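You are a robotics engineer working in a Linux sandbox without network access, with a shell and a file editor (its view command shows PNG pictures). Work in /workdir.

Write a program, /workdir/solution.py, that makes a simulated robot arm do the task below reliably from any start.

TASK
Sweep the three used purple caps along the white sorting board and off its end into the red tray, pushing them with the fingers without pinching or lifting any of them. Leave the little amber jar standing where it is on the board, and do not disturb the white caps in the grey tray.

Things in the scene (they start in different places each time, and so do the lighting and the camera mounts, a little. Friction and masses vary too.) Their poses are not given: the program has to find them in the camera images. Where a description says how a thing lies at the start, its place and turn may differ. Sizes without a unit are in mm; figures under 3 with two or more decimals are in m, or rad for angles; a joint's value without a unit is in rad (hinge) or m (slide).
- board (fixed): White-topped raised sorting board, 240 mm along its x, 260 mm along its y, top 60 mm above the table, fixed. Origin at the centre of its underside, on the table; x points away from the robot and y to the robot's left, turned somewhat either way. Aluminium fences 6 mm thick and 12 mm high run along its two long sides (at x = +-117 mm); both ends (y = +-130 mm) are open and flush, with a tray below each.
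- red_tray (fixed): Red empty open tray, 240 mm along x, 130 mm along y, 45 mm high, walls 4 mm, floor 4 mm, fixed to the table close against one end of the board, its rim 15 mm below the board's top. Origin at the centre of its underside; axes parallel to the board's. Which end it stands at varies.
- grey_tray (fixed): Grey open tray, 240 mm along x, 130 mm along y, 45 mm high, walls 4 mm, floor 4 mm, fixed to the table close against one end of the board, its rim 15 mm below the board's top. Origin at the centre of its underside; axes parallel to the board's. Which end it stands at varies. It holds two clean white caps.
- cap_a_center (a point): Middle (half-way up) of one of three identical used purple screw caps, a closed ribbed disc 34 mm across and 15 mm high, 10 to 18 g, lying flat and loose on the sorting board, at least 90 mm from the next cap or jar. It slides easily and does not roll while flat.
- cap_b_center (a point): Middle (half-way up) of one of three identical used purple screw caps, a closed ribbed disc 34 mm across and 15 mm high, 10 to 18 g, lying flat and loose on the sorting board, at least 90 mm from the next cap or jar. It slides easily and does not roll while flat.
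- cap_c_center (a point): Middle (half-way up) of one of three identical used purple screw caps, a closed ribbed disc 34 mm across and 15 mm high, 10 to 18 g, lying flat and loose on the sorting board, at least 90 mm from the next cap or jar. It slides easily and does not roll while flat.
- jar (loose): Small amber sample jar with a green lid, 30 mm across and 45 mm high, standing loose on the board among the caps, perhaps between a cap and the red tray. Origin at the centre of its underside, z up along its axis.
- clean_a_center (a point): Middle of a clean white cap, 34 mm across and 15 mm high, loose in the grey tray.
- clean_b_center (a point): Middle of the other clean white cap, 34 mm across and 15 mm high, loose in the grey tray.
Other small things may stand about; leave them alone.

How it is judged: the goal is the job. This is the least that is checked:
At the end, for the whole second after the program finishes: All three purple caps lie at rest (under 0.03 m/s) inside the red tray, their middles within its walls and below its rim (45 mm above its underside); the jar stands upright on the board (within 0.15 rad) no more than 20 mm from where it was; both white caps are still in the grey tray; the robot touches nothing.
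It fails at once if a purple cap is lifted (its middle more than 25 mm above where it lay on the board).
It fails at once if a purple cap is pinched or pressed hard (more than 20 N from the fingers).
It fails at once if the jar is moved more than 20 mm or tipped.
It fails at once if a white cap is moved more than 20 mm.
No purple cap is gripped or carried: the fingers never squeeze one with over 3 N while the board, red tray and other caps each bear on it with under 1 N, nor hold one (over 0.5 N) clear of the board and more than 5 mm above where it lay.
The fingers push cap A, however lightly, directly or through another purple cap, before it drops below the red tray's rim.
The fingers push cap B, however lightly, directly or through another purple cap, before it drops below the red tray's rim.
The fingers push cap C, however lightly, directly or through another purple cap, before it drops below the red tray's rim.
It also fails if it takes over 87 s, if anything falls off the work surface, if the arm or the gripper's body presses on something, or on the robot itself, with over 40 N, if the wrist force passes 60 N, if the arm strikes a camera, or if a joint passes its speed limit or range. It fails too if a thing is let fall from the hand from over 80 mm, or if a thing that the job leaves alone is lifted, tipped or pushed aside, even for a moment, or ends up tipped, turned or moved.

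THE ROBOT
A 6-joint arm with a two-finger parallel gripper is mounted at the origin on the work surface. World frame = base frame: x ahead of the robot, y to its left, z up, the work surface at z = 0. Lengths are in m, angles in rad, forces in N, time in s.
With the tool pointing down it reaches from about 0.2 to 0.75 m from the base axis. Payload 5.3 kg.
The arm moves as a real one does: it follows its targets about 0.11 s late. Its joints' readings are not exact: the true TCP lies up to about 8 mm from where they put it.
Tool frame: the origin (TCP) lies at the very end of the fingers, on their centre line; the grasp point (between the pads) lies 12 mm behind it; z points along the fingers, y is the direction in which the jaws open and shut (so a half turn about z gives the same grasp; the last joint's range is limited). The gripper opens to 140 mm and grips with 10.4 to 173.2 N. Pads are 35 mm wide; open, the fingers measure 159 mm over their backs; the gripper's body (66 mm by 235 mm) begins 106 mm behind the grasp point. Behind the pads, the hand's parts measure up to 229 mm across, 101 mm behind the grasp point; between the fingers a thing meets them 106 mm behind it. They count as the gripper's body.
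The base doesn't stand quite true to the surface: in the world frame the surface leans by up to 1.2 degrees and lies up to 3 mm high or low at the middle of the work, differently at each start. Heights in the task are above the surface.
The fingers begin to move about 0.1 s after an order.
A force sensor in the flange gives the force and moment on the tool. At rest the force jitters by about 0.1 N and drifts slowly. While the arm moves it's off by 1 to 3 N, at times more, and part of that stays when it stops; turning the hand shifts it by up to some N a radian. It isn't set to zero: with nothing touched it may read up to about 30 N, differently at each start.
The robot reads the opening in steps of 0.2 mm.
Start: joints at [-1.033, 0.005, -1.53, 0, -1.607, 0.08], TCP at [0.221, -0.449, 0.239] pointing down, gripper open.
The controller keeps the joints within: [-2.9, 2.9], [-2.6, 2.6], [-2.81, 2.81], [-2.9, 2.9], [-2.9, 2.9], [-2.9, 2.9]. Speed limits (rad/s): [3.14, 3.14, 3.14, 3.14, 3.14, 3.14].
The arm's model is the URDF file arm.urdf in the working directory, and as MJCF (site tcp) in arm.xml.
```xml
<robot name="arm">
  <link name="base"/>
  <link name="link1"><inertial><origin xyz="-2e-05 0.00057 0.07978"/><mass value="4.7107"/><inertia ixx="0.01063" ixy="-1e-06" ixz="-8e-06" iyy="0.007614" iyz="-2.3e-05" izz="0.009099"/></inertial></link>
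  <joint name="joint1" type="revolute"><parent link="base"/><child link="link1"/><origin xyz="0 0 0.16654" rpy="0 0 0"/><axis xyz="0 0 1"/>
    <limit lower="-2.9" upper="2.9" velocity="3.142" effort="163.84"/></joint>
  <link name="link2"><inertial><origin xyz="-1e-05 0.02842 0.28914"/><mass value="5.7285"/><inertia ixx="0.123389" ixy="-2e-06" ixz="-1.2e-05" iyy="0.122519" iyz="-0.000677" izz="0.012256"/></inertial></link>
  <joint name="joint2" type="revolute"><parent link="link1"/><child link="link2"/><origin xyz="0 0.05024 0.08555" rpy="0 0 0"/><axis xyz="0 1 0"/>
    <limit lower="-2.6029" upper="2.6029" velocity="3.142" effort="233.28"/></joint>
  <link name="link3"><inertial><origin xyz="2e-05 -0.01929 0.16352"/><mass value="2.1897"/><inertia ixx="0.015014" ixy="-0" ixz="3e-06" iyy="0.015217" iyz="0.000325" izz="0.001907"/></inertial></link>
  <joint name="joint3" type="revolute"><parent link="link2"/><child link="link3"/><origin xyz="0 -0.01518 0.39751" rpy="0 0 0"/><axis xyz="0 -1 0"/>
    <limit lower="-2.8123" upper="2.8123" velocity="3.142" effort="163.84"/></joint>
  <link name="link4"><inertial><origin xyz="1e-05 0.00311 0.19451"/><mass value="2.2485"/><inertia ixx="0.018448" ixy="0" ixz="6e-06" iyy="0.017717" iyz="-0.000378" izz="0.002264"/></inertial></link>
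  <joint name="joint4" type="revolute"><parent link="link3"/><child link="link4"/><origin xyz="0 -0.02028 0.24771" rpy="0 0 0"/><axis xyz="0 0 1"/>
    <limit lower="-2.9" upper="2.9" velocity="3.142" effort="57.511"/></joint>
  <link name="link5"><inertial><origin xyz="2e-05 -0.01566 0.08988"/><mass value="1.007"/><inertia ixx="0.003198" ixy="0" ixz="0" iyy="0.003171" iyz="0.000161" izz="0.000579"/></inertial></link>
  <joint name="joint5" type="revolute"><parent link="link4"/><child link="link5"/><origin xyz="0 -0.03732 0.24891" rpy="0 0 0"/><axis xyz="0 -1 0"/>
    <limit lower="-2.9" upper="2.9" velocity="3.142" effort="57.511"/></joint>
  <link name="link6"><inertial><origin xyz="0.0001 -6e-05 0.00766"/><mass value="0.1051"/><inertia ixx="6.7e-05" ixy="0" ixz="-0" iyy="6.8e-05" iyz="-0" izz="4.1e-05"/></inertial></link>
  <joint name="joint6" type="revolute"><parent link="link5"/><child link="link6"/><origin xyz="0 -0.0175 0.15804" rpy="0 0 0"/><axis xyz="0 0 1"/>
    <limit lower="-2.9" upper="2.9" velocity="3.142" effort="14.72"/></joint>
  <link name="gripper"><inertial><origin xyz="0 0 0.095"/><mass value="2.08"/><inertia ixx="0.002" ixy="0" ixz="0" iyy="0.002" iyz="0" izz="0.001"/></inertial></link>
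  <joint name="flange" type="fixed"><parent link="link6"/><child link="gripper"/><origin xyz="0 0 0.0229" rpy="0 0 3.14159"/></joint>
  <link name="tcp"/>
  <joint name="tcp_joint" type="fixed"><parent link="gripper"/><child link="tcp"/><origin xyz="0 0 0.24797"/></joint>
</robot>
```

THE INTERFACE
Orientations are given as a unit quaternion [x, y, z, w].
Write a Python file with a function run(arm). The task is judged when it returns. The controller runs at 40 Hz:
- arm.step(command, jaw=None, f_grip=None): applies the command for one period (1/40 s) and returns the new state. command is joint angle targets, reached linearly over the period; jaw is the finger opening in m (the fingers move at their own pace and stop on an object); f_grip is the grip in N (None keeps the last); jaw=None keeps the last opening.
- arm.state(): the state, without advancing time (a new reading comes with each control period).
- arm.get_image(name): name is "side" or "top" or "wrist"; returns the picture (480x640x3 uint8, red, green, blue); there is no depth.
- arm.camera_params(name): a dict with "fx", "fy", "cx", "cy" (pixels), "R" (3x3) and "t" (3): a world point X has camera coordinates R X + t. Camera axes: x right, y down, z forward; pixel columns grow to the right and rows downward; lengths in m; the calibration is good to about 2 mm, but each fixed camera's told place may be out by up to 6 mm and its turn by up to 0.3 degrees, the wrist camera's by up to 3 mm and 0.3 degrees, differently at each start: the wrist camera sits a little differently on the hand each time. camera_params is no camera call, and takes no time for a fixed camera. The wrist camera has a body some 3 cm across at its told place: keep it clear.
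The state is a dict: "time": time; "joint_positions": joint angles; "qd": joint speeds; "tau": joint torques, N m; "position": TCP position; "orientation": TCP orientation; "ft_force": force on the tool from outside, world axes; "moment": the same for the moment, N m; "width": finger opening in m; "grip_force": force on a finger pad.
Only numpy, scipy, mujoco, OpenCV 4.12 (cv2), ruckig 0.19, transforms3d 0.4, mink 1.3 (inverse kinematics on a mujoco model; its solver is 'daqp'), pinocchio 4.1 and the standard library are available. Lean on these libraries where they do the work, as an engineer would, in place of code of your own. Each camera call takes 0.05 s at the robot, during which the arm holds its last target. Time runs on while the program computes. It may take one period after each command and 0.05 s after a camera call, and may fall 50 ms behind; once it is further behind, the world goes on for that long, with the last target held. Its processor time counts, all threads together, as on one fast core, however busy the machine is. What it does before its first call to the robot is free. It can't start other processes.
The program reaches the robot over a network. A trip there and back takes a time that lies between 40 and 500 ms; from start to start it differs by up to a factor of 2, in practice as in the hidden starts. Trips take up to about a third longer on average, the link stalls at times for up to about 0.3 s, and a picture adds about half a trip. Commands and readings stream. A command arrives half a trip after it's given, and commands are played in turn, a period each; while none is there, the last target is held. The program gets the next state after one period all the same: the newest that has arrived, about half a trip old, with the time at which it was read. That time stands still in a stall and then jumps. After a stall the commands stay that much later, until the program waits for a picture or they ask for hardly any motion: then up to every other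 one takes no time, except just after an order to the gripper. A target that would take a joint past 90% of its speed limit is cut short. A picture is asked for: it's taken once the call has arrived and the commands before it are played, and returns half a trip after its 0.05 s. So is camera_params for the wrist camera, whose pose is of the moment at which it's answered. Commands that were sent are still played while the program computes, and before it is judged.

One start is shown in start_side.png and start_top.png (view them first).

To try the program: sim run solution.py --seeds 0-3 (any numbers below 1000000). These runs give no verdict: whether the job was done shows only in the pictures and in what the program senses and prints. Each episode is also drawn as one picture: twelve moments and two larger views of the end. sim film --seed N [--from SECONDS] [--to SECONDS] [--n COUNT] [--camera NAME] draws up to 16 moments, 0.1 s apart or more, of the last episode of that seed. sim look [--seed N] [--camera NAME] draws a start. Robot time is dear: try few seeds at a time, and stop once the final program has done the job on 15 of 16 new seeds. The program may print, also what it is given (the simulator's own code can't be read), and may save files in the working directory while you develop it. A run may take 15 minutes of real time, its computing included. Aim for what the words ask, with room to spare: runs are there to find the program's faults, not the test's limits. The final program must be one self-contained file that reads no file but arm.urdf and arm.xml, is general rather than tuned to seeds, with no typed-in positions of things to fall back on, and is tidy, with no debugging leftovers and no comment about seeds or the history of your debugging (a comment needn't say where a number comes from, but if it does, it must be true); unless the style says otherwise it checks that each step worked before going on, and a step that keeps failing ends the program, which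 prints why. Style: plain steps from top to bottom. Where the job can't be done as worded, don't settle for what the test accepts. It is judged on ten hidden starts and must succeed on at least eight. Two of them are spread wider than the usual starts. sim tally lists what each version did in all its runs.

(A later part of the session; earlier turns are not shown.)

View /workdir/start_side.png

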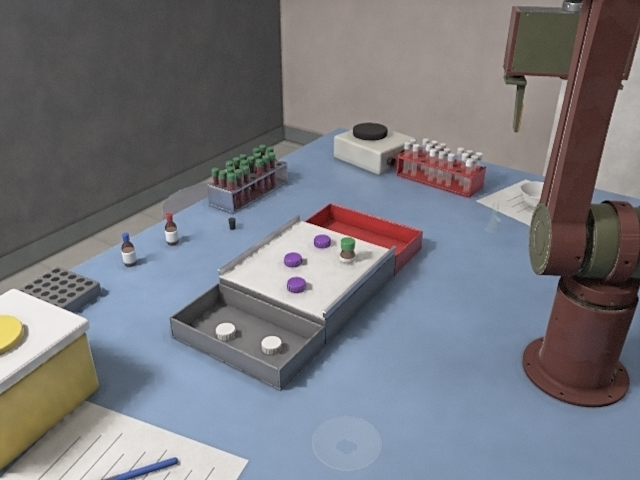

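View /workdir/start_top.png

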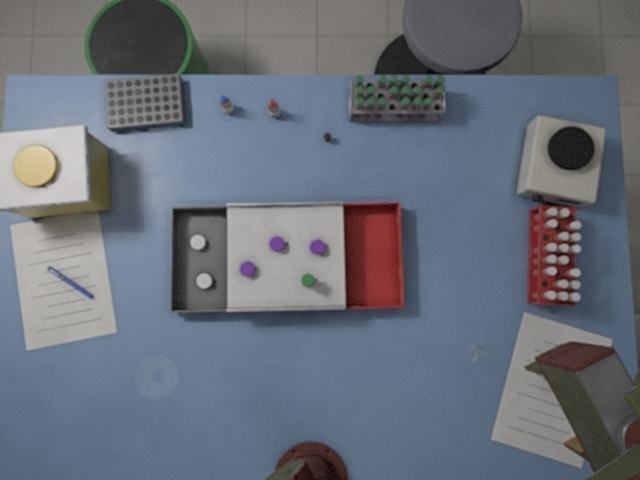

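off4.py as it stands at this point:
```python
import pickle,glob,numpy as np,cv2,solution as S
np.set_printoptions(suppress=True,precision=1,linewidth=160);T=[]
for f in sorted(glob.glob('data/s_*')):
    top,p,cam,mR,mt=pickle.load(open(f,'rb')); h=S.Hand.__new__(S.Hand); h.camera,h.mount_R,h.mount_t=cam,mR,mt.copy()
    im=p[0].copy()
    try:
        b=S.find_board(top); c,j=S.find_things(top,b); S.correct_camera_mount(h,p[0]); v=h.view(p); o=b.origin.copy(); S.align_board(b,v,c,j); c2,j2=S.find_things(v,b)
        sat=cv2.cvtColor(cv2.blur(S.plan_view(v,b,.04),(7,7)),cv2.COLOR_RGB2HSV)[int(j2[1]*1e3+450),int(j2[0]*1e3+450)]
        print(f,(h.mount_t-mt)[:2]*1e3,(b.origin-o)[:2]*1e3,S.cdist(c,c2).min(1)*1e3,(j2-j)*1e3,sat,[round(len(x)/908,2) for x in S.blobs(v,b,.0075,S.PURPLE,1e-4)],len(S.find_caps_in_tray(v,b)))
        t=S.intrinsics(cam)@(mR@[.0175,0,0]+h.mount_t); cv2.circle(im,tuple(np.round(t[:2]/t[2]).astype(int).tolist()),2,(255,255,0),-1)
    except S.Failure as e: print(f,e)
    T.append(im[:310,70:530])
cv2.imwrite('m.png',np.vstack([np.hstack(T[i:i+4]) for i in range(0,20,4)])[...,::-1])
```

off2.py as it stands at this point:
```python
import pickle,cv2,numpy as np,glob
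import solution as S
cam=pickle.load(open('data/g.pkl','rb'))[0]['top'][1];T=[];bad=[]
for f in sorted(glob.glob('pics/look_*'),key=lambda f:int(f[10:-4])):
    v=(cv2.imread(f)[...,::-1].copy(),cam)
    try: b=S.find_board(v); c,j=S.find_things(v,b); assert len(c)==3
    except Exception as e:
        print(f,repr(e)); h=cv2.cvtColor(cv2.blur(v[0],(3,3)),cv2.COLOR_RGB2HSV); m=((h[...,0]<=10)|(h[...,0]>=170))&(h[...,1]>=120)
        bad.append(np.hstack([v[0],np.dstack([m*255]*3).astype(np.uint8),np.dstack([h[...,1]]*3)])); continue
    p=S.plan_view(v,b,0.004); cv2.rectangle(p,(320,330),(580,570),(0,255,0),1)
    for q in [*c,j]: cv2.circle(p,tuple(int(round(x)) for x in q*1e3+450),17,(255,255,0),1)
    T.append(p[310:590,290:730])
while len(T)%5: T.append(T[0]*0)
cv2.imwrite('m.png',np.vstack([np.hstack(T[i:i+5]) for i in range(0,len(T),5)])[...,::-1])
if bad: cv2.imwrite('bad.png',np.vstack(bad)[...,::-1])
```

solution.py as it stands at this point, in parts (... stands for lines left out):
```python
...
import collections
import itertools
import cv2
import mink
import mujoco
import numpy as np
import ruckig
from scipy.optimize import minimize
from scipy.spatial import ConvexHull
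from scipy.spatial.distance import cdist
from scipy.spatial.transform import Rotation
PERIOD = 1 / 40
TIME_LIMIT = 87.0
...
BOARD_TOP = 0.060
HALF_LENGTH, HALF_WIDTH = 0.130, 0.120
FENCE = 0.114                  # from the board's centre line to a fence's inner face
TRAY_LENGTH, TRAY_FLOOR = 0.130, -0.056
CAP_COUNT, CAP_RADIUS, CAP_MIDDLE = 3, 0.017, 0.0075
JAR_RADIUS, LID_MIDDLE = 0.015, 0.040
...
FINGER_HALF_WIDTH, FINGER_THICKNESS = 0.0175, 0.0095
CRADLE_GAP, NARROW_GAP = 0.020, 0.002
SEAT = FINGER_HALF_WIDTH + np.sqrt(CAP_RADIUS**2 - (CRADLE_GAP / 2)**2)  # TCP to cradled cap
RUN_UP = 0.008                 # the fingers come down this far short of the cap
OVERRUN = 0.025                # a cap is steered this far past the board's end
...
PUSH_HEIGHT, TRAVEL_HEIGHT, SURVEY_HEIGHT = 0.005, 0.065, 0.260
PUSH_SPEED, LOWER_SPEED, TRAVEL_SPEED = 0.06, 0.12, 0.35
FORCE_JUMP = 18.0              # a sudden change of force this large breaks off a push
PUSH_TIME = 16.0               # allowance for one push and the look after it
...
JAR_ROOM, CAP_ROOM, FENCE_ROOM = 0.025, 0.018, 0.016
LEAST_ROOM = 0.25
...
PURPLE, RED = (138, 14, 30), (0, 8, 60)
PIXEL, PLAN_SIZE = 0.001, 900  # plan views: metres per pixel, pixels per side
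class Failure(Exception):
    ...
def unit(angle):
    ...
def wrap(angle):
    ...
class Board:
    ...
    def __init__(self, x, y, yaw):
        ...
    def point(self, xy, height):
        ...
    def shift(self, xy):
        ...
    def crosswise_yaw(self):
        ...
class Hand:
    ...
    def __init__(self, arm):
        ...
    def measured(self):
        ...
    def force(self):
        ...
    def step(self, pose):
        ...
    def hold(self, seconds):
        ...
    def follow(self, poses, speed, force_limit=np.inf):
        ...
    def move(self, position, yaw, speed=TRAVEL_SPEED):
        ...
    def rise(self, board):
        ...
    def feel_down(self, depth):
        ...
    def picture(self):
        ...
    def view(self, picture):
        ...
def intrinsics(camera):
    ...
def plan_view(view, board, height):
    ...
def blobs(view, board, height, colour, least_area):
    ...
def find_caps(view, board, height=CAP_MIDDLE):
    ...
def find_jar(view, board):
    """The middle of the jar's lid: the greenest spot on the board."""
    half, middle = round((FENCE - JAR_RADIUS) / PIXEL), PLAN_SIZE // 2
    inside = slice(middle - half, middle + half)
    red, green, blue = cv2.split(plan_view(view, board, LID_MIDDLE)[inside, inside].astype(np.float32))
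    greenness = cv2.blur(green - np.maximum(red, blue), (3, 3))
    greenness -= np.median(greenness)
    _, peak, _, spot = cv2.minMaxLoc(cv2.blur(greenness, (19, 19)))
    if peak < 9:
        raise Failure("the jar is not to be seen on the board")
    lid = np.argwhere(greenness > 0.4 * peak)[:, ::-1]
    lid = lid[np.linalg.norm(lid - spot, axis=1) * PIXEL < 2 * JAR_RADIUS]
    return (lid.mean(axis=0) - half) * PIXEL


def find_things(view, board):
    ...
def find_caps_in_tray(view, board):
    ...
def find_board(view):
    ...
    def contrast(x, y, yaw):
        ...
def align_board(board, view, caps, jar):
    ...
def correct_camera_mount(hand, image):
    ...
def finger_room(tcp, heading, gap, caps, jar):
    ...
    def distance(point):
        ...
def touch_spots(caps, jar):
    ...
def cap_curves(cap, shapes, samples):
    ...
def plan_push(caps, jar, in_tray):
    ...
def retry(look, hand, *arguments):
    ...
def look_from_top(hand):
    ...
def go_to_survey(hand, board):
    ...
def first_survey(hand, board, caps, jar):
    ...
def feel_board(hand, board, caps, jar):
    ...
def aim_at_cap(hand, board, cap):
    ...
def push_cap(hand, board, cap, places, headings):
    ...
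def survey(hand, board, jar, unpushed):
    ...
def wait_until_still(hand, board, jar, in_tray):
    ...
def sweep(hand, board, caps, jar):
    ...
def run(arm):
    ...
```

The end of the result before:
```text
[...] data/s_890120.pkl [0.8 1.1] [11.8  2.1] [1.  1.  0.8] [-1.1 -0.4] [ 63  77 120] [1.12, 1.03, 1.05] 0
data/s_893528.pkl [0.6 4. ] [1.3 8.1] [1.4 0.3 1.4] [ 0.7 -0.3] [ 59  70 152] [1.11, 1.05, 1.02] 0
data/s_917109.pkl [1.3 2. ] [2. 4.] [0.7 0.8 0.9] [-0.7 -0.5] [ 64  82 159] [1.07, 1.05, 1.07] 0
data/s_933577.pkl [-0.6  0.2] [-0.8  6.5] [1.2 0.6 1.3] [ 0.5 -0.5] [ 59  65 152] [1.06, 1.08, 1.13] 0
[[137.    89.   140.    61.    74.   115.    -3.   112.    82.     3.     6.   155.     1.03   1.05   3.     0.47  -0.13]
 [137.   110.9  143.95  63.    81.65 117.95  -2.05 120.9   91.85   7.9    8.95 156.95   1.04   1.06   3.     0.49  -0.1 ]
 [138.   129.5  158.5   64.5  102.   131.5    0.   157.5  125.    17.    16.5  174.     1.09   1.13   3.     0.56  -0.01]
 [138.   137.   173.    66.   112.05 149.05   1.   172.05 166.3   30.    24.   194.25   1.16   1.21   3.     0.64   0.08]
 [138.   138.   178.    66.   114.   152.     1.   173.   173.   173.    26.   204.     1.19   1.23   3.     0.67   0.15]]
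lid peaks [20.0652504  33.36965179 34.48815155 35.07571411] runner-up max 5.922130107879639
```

```bash
cd /workdir; sed -i 's|round((FENCE - JAR_RADIUS) / PIXEL)|round(HALF_WIDTH / PIXEL)|' solution.py; python3 off4.py | grep -c ' 0$'; python3 off2.py; sim run solution.py --seeds 500-507 | grep -v drawn
```

```text
20
seed 500: ran (56.08 s, 0.72 s of it while the program computed)
  peaks (forces smoothed over 0.04 s; joint_speed as a share of its limit): {'wrist_N': 22.08, 'joint_speed': 0.52}
  printed:
    31.8 s: 2 on the board, 1 in the red tray, jar 0.3 mm from its place
    42.1 s: 1 on the board, 2 in the red tray, jar 0.3 mm from its place
    53.4 s: 0 on the board, 3 in the red tray, jar 0.5 mm from its place
    54.5 s: 0 on the board, 3 in the red tray, jar 0.2 mm from its place
    Done: the three caps lie in the red tray and the jar stands where it was
seed 501: ran (55.5 s, 0.58 s of it while the program computed)
  peaks (forces smoothed over 0.04 s; joint_speed as a share of its limit): {'wrist_N': 23.23, 'joint_speed': 0.59}
  printed:
    30.0 s: 2 on the board, 1 in the red tray, jar 0.1 mm from its place
    41.6 s: 1 on the board, 2 in the red tray, jar 0.2 mm from its place
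    52.8 s: 0 on the board, 3 in the red tray, jar 0.7 mm from its place
    53.9 s: 0 on the board, 3 in the red tray, jar 0.3 mm from its place
    Done: the three caps lie in the red tray and the jar stands where it was
seed 502: ran (58.36 s, 0.46 s of it while the program computed)
  peaks (forces smoothed over 0.04 s; joint_speed as a share of its limit): {'wrist_N': 21.01, 'joint_speed': 0.55}
  printed:
    34.5 s: 2 on the board, 1 in the red tray, jar 0.4 mm from its place
    45.6 s: 1 on the board, 2 in the red tray, jar 0.4 mm from its place
    55.3 s: 0 on the board, 3 in the red tray, jar 0.2 mm from its place
    56.7 s: 0 on the board, 3 in the red tray, jar 0.2 mm from its place
    Done: the three caps lie in the red tray and the jar stands where it was
seed 503: ran (53.29 s, 0.48 s of it while the program computed)
  peaks (forces smoothed over 0.04 s; joint_speed as a share of its limit): {'wrist_N': 20.42, 'joint_speed': 0.57}
  printed:
    29.7 s: 2 on the board, 1 in the red tray, jar 0.2 mm from its place
    39.4 s: 1 on the board, 2 in the red tray, jar 0.4 mm from its place
    50.5 s: 0 on the board, 3 in the red tray, jar 0.0 mm from its place
    51.7 s: 0 on the board, 3 in the red tray, jar 0.1 mm from its place
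    Done: the three caps lie in the red tray and the jar stands where it was
seed 504: ran (53.69 s, 0.57 s of it while the program computed)
  peaks (forces smoothed over 0.04 s; joint_speed as a share of its limit): {'wrist_N': 21.01, 'joint_speed': 0.53}
  printed:
    29.4 s: 2 on the board, 1 in the red tray, jar 0.4 mm from its place
    40.2 s: 1 on the board, 2 in the red tray, jar 0.4 mm from its place
    51.0 s: 0 on the board, 3 in the red tray, jar 0.6 mm from its place
    52.1 s: 0 on the board, 3 in the red tray, jar 0.2 mm from its place
    Done: the three caps lie in the red tray and the jar stands where it was
seed 505: ran (53.76 s, 0.47 s of it while the program computed)
  peaks (forces smoothed over 0.04 s; joint_speed as a share of its limit): {'wrist_N': 22.73, 'joint_speed': 0.52}
  printed:
    30.8 s: 2 on the board, 1 in the red tray, jar 1.3 mm from its place
    40.8 s: 1 on the board, 2 in the red tray, jar 0.1 mm from its place
    50.8 s: 0 on the board, 3 in the red tray, jar 0.4 mm from its place
    52.0 s: 0 on the board, 3 in the red tray, jar 0.3 mm from its place
    Done: the three caps lie in the red tray and the jar stands where it was
seed 506: ran (54.48 s, 0.44 s of it while the program computed)
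  peaks (forces smoothed over 0.04 s; joint_speed as a share of its limit): {'wrist_N': 21.96, 'joint_speed': 0.53}
  printed:
    29.2 s: 2 on the board, 1 in the red tray, jar 0.1 mm from its place
    39.8 s: 1 on the board, 2 in the red tray, jar 0.2 mm from its place
    51.6 s: 0 on the board, 3 in the red tray, jar 0.2 mm from its place
    52.8 s: 0 on the board, 3 in the red tray, jar 0.3 mm from its place
    Done: the three caps lie in the red tray and the jar stands where it was
seed 507: ran (60.14 s, 0.42 s of it while the program computed)
  peaks (forces smoothed over 0.04 s; joint_speed as a share of its limit): {'wrist_N': 20.86, 'joint_speed': 0.51}
  printed:
    34.3 s: 2 on the board, 1 in the red tray, jar 0.7 mm from its place
    45.8 s: 1 on the board, 2 in the red tray, jar 0.8 mm from its place
    57.0 s: 0 on the board, 3 in the red tray, jar 0.7 mm from its place
    58.4 s: 0 on the board, 3 in the red tray, jar 0.4 mm from its place
    Done: the three caps lie in the red tray and the jar stands where it was
8 run
```

```bash
cd /workdir; sim run solution.py --seeds 508-515 | grep -v drawn; python3 - <<'E'
import cv2,glob,numpy as np
T=[cv2.imread(glob.glob('pics/film_*_%d.png'%s)[0])[675:960,0:600] for s in range(500,516)]
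cv2.imwrite('m.png',cv2.resize(np.vstack([np.hstack(T[i:i+4]) for i in range(0,16,4)]),None,fx=.8,fy=.8,interpolation=cv2.INTER_AREA))
E
sim tally; python3 -m pyflakes solution.py 2>&1 | head -3; sed -n 1,58p solution.py
```

View /workdir/m.png

```text
seed 508: ran (54.15 s, 0.53 s of it while the program computed)
  peaks (forces smoothed over 0.04 s; joint_speed as a share of its limit): {'wrist_N': 21.82, 'joint_speed': 0.54}
  printed:
    29.1 s: 2 on the board, 1 in the red tray, jar 0.2 mm from its place
    39.7 s: 1 on the board, 2 in the red tray, jar 0.2 mm from its place
    51.5 s: 0 on the board, 3 in the red tray, jar 0.3 mm from its place
    52.6 s: 0 on the board, 3 in the red tray, jar 0.4 mm from its place
    Done: the three caps lie in the red tray and the jar stands where it was
seed 509: ran (56.91 s, 0.62 s of it while the program computed)
  peaks (forces smoothed over 0.04 s; joint_speed as a share of its limit): {'wrist_N': 23.29, 'joint_speed': 0.54}
  printed:
    30.7 s: 2 on the board, 1 in the red tray, jar 0.4 mm from its place
    41.6 s: 1 on the board, 2 in the red tray, jar 0.5 mm from its place
    54.0 s: 0 on the board, 3 in the red tray, jar 0.4 mm from its place
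    55.3 s: 0 on the board, 3 in the red tray, jar 0.2 mm from its place
    Done: the three caps lie in the red tray and the jar stands where it was
seed 510: ran (54.38 s, 0.4 s of it while the program computed)
  peaks (forces smoothed over 0.04 s; joint_speed as a share of its limit): {'wrist_N': 19.87, 'joint_speed': 0.57}
  printed:
    31.4 s: 2 on the board, 1 in the red tray, jar 0.1 mm from its place
    40.9 s: 1 on the board, 2 in the red tray, jar 0.5 mm from its place
    51.6 s: 0 on the board, 3 in the red tray, jar 0.2 mm from its place
    52.7 s: 0 on the board, 3 in the red tray, jar 0.5 mm from its place
    Done: the three caps lie in the red tray and the jar stands where it was
seed 511: ran (56.67 s, 0.41 s of it while the program computed)
  peaks (forces smoothed over 0.04 s; joint_speed as a share of its limit): {'wrist_N': 21.14, 'joint_speed': 0.58}
  printed:
    34.0 s: 2 on the board, 1 in the red tray, jar 0.5 mm from its place
    42.9 s: 1 on the board, 2 in the red tray, jar 0.6 mm from its place
    53.6 s: 0 on the board, 3 in the red tray, jar 1.1 mm from its place
    55.0 s: 0 on the board, 3 in the red tray, jar 0.7 mm from its place
    Done: the three caps lie in the red tray and the jar stands where it was
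seed 512: ran (59.54 s, 0.62 s of it while the program computed)
  peaks (forces smoothed over 0.04 s; joint_speed as a share of its limit): {'wrist_N': 19.52, 'joint_speed': 0.6}
  printed:
    33.8 s: 2 on the board, 1 in the red tray, jar 1.3 mm from its place
    45.6 s: 1 on the board, 2 in the red tray, jar 0.5 mm from its place
    56.6 s: 0 on the board, 3 in the red tray, jar 0.5 mm from its place
    57.9 s: 0 on the board, 3 in the red tray, jar 0.3 mm from its place
    Done: the three caps lie in the red tray and the jar stands where it was
seed 513: ran (61.71 s, 0.57 s of it while the program computed)
  peaks (forces smoothed over 0.04 s; joint_speed as a share of its limit): {'wrist_N': 20.78, 'joint_speed': 0.53}
  printed:
    36.2 s: 2 on the board, 1 in the red tray, jar 0.6 mm from its place
    47.1 s: 1 on the board, 2 in the red tray, jar 0.1 mm from its place
    58.8 s: 0 on the board, 3 in the red tray, jar 0.1 mm from its place
    60.0 s: 0 on the board, 3 in the red tray, jar 0.3 mm from its place
    Done: the three caps lie in the red tray and the jar stands where it was
seed 514: ran (53.41 s, 0.42 s of it while the program computed)
  peaks (forces smoothed over 0.04 s; joint_speed as a share of its limit): {'wrist_N': 22.39, 'joint_speed': 0.55}
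  printed:
    29.4 s: 2 on the board, 1 in the red tray, jar 0.6 mm from its place
    40.6 s: 1 on the board, 2 in the red tray, jar 0.5 mm from its place
    50.7 s: 0 on the board, 3 in the red tray, jar 0.6 mm from its place
    51.8 s: 0 on the board, 3 in the red tray, jar 0.6 mm from its place
    Done: the three caps lie in the red tray and the jar stands where it was
seed 515: ran (51.19 s, 0.44 s of it while the program computed)
  peaks (forces smoothed over 0.04 s; joint_speed as a share of its limit): {'wrist_N': 20.99, 'joint_speed': 0.57}
  printed:
    28.1 s: 2 on the board, 1 in the red tray, jar 0.4 mm from its place
    37.8 s: 1 on the board, 2 in the red tray, jar 0.4 mm from its place
    48.6 s: 0 on the board, 3 in the red tray, jar 0.7 mm from its place
    49.6 s: 0 on the board, 3 in the red tray, jar 0.3 mm from its place
    Done: the three caps lie in the red tray and the jar stands where it was
8 run
version 1, probe.py: 2 runs, on seeds 0-1; peak wrist force 0 N, highest fall 0 mm, largest shift of a thing to be left alone 0 mm
version 2, probe.py: 1 runs, on seeds 0; peak wrist force 4 N, highest fall 0 mm, largest shift of a thing to be left alone 0 mm
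version 3, probe2.py: 1 runs, on seeds 0; peak wrist force 28 N, highest fall 0 mm, largest shift of a thing to be left alone 0 mm
version 4, dbg.py: 2 runs, on seeds 0-1; peak wrist force 22 N, highest fall 0 mm, largest shift of a thing to be left alone 0 mm
version 5, dbg.py: 6 runs, on seeds 0-1,5-8; peak wrist force 24 N, highest fall 22 mm, largest shift of a thing to be left alone 0 mm
version 6, solution.py: 4 runs, on seeds 100-103; peak wrist force 24 N, highest fall 22 mm, largest shift of a thing to be left alone 0 mm
version 7, solution.py: 4 runs, on seeds 200-203; peak wrist force 24 N, highest fall 22 mm, largest shift of a thing to be left alone 0 mm
version 8, dbg.py: 2 runs, on seeds 200-201; peak wrist force 22 N, highest fall 24 mm, largest shift of a thing to be left alone 0 mm
version 9, solution.py: 8 runs, on seeds 300-307; peak wrist force 25 N, highest fall 21 mm, largest shift of a thing to be left alone 0 mm
version 10, dbg.py: 2 runs, on seeds 301-302; peak wrist force 4 N, highest fall 0 mm, largest shift of a thing to be left alone 0 mm
version 11, grab.py: 20 runs, on seeds 301-302,400-417; peak wrist force 4 N, highest fall 0 mm, largest shift of a thing to be left alone 0 mm
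version 12, solution.py as it stands: 16 runs, on seeds 500-515; peak wrist force 23 N, highest fall 23 mm, largest shift of a thing to be left alone 0 mm
"""Sweep the three purple caps off the sorting board into the red tray.

The fingers point down and stand a little apart, so that their two edges form a cradle
which keeps a cap centred without gripping it. Each cap is steered along a curve that
keeps the cap and the fingers clear of the jar, the other caps and the fences.

Board frame: origin in the middle of the board's top, x towards the red tray, z up.
A hand pose is (x, y, z, yaw) in the world frame. Units are m, rad, N and s.
"""
import collections
import itertools

import cv2
import mink
import mujoco
import numpy as np
import ruckig
from scipy.optimize import minimize
from scipy.spatial import ConvexHull
from scipy.spatial.distance import cdist
from scipy.spatial.transform import Rotation

PERIOD = 1 / 40
TIME_LIMIT = 87.0

# The scene.
BOARD_TOP = 0.060
HALF_LENGTH, HALF_WIDTH = 0.130, 0.120
FENCE = 0.114                  # from the board's centre line to a fence's inner face
TRAY_LENGTH, TRAY_FLOOR = 0.130, -0.056
CAP_COUNT, CAP_RADIUS, CAP_MIDDLE = 3, 0.017, 0.0075
JAR_RADIUS, LID_MIDDLE = 0.015, 0.040

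# The fingers.
FINGER_HALF_WIDTH, FINGER_THICKNESS = 0.0175, 0.0095
CRADLE_GAP, NARROW_GAP = 0.020, 0.002
SEAT = FINGER_HALF_WIDTH + np.sqrt(CAP_RADIUS**2 - (CRADLE_GAP / 2)**2)  # TCP to cradled cap
RUN_UP = 0.008                 # the fingers come down this far short of the cap
OVERRUN = 0.025                # a cap is steered this far past the board's end

# Heights of the fingertips above the board, and speeds.
PUSH_HEIGHT, TRAVEL_HEIGHT, SURVEY_HEIGHT = 0.005, 0.065, 0.260
PUSH_SPEED, LOWER_SPEED, TRAVEL_SPEED = 0.06, 0.12, 0.35
FORCE_JUMP = 18.0              # a sudden change of force this large breaks off a push
PUSH_TIME = 16.0               # allowance for one push and the look after it

# Room wanted round the jar, other caps and the fences, and the least share of it accepted.
JAR_ROOM, CAP_ROOM, FENCE_ROOM = 0.025, 0.018, 0.016
LEAST_ROOM = 0.25

# Colours as (hue, hue tolerance, least saturation) on OpenCV's scales; glare pales them.
PURPLE, RED = (138, 14, 30), (0, 8, 60)
PIXEL, PLAN_SIZE = 0.001, 900  # plan views: metres per pixel, pixels per side


class Failure(Exception):
    """A step did not work; the message says why."""
```

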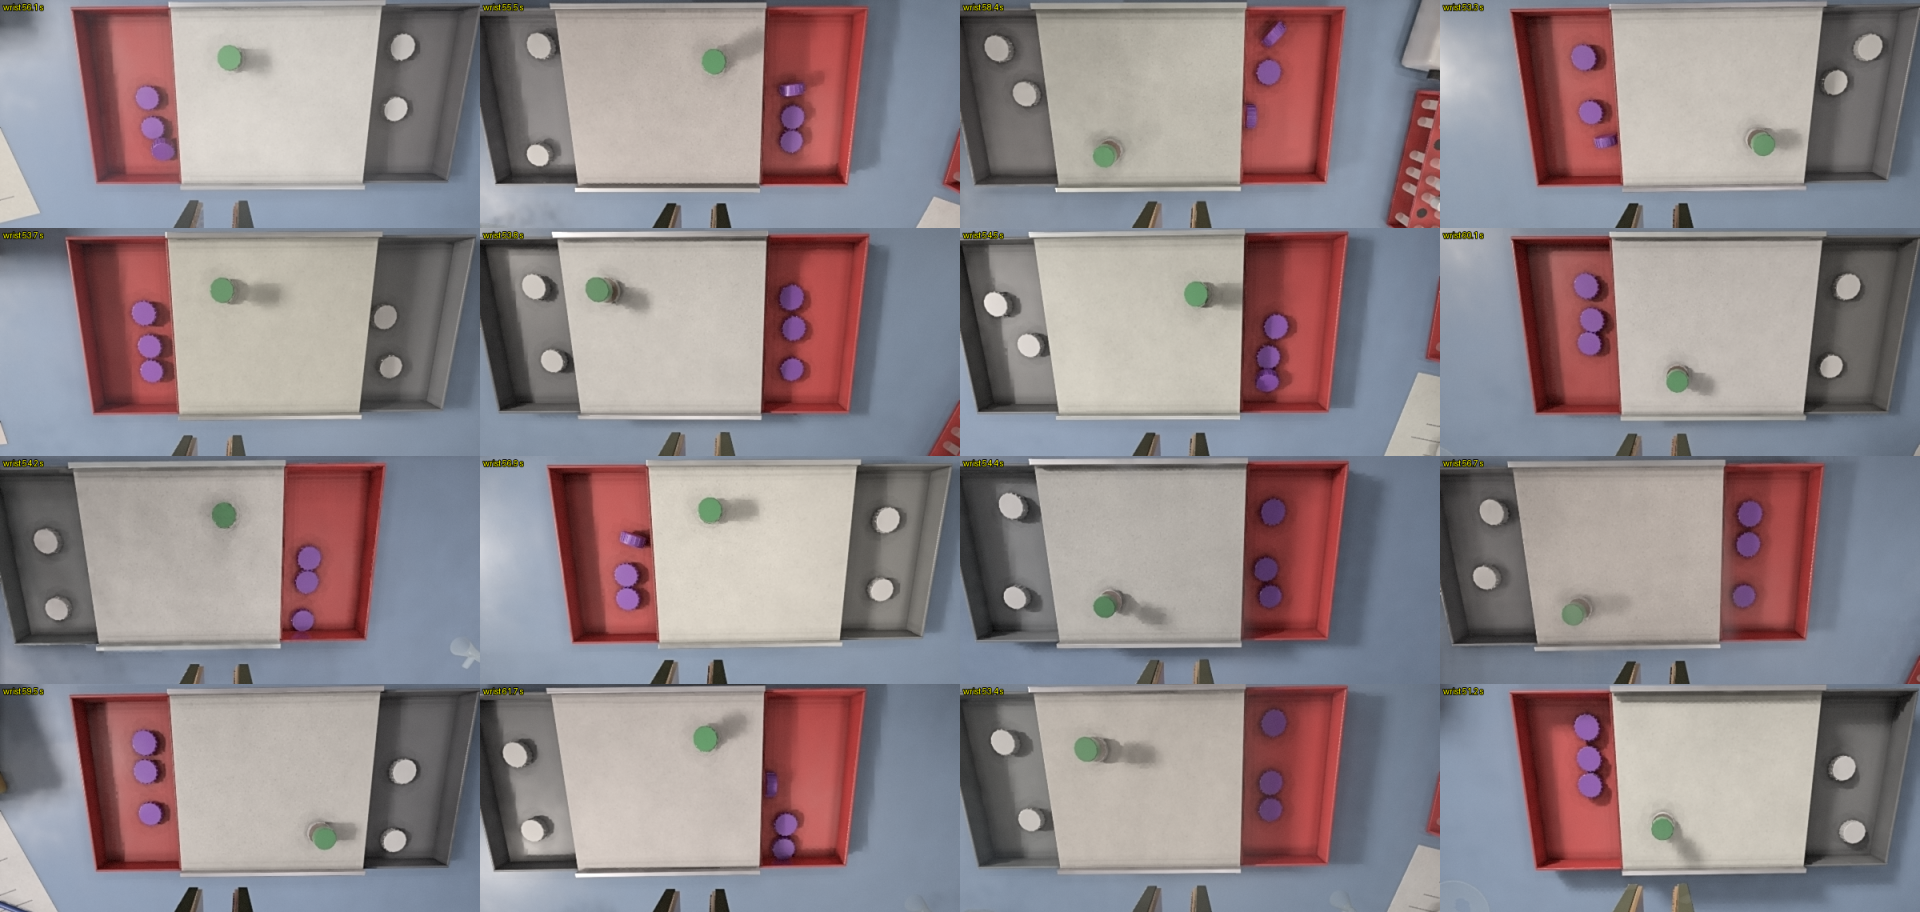

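```bash
cd /workdir; sim film --seed 513 --from 60 --to 61 --n 1 --camera side; A=$(ls -t pics/part_*|head -1); sim film --seed 502 --from 57 --to 58 --n 1 --camera side; B=$(ls -t pics/part_*|head -1); python3 -c "
import cv2,numpy as np
a,b=cv2.imread('$A'),cv2.imread('$B');print(a.shape)
m=np.vstack([a,b]);k=1400/m.shape[0];cv2.imwrite('m.png',cv2.resize(m,None,fx=k,fy=k,interpolation=cv2.INTER_CUBIC))"; mkdir -p dev; mv probe*.py off*.py cal.py show.py mkdbg.py dbg.py grab.py o.txt a.png bad.png w.png data dev/
```

View /workdir/m.png

```text
picture: /workdir/pics/part_4_513.png
picture: /workdir/pics/part_5_502.png
(450, 1200, 3)
```

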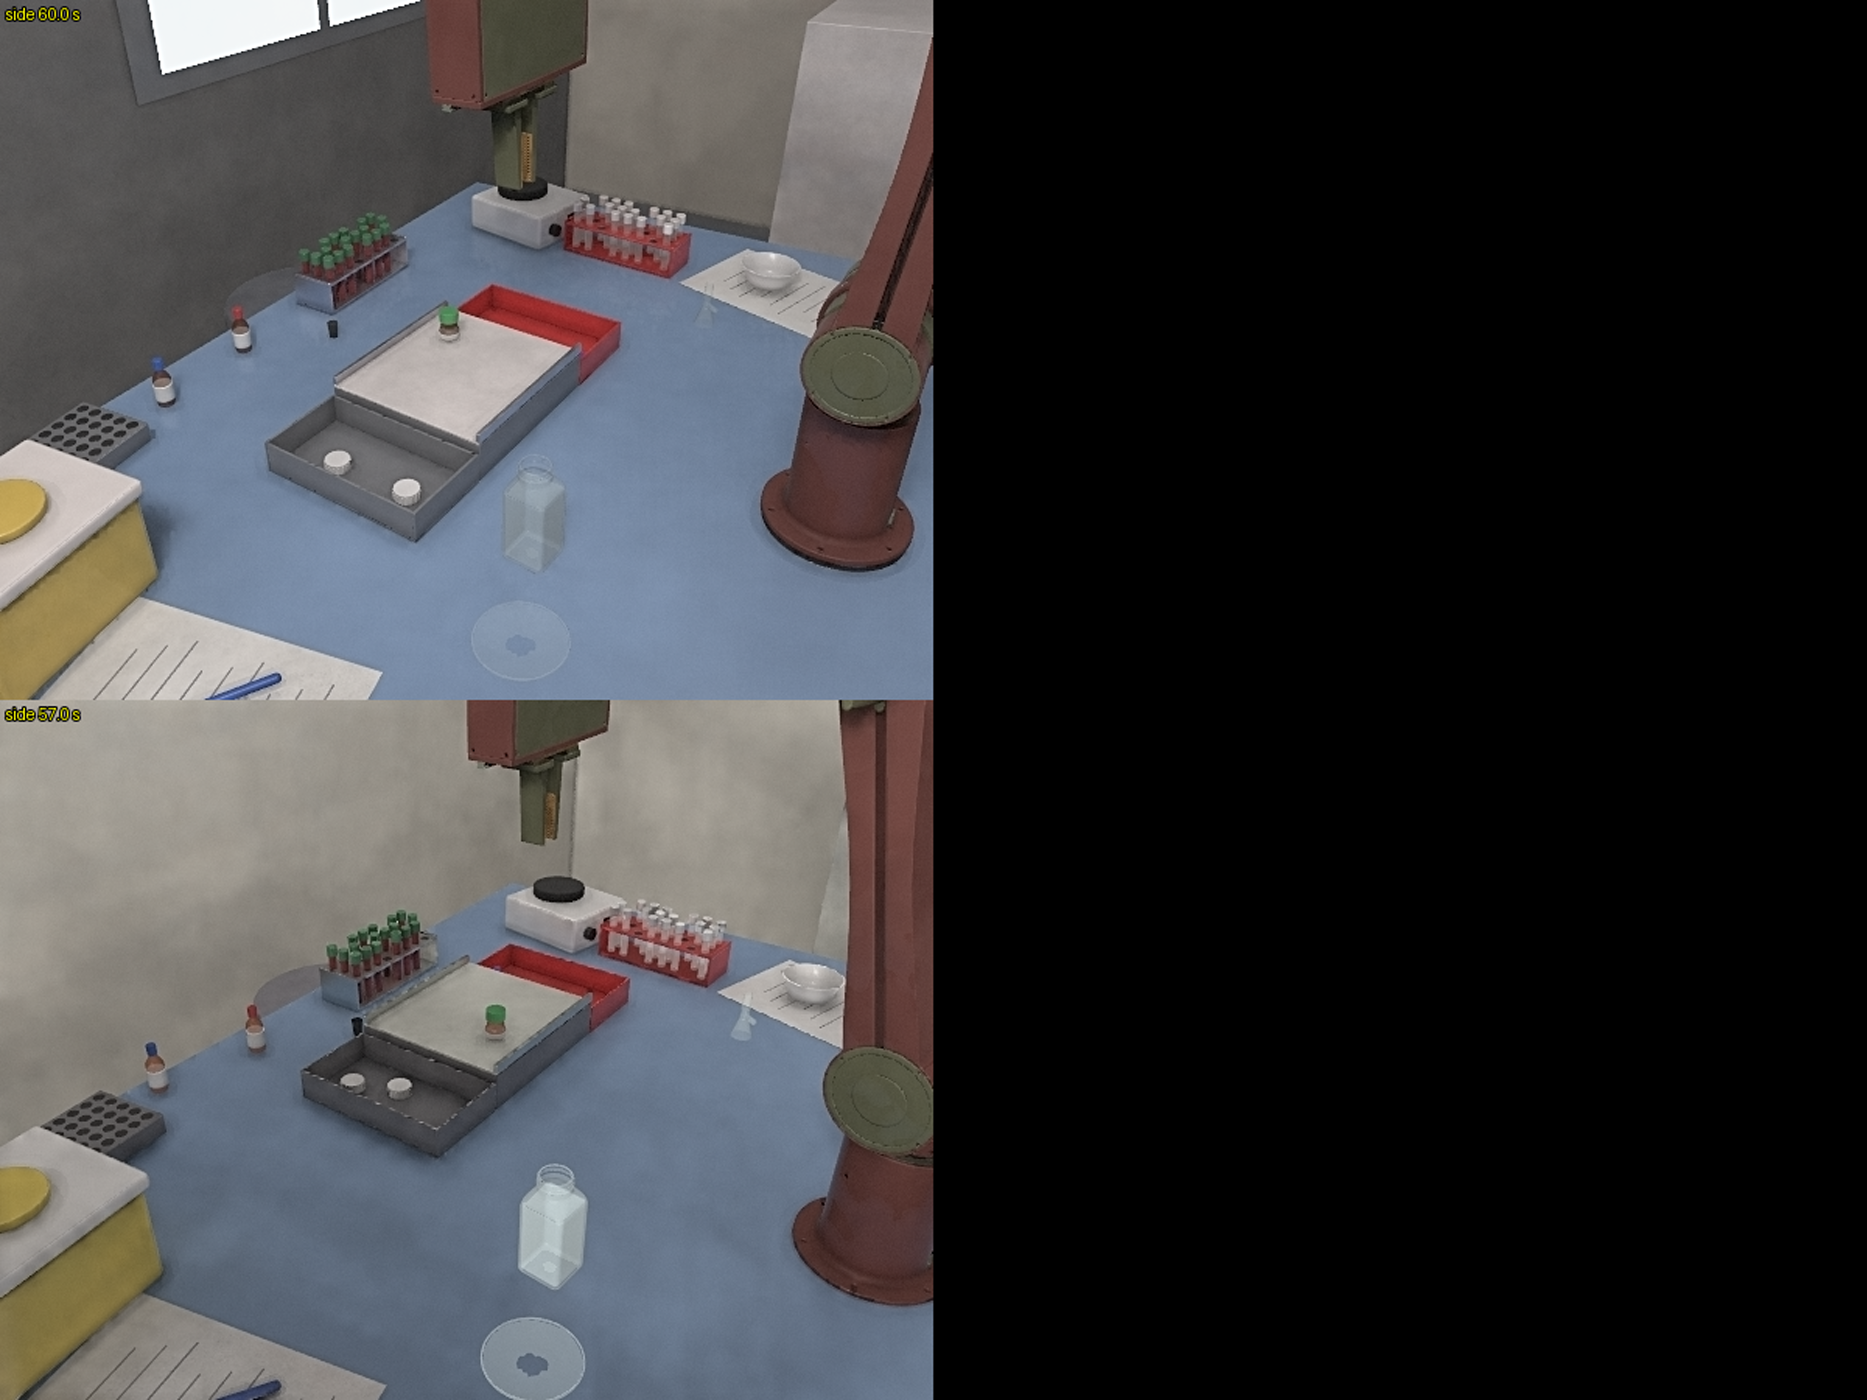

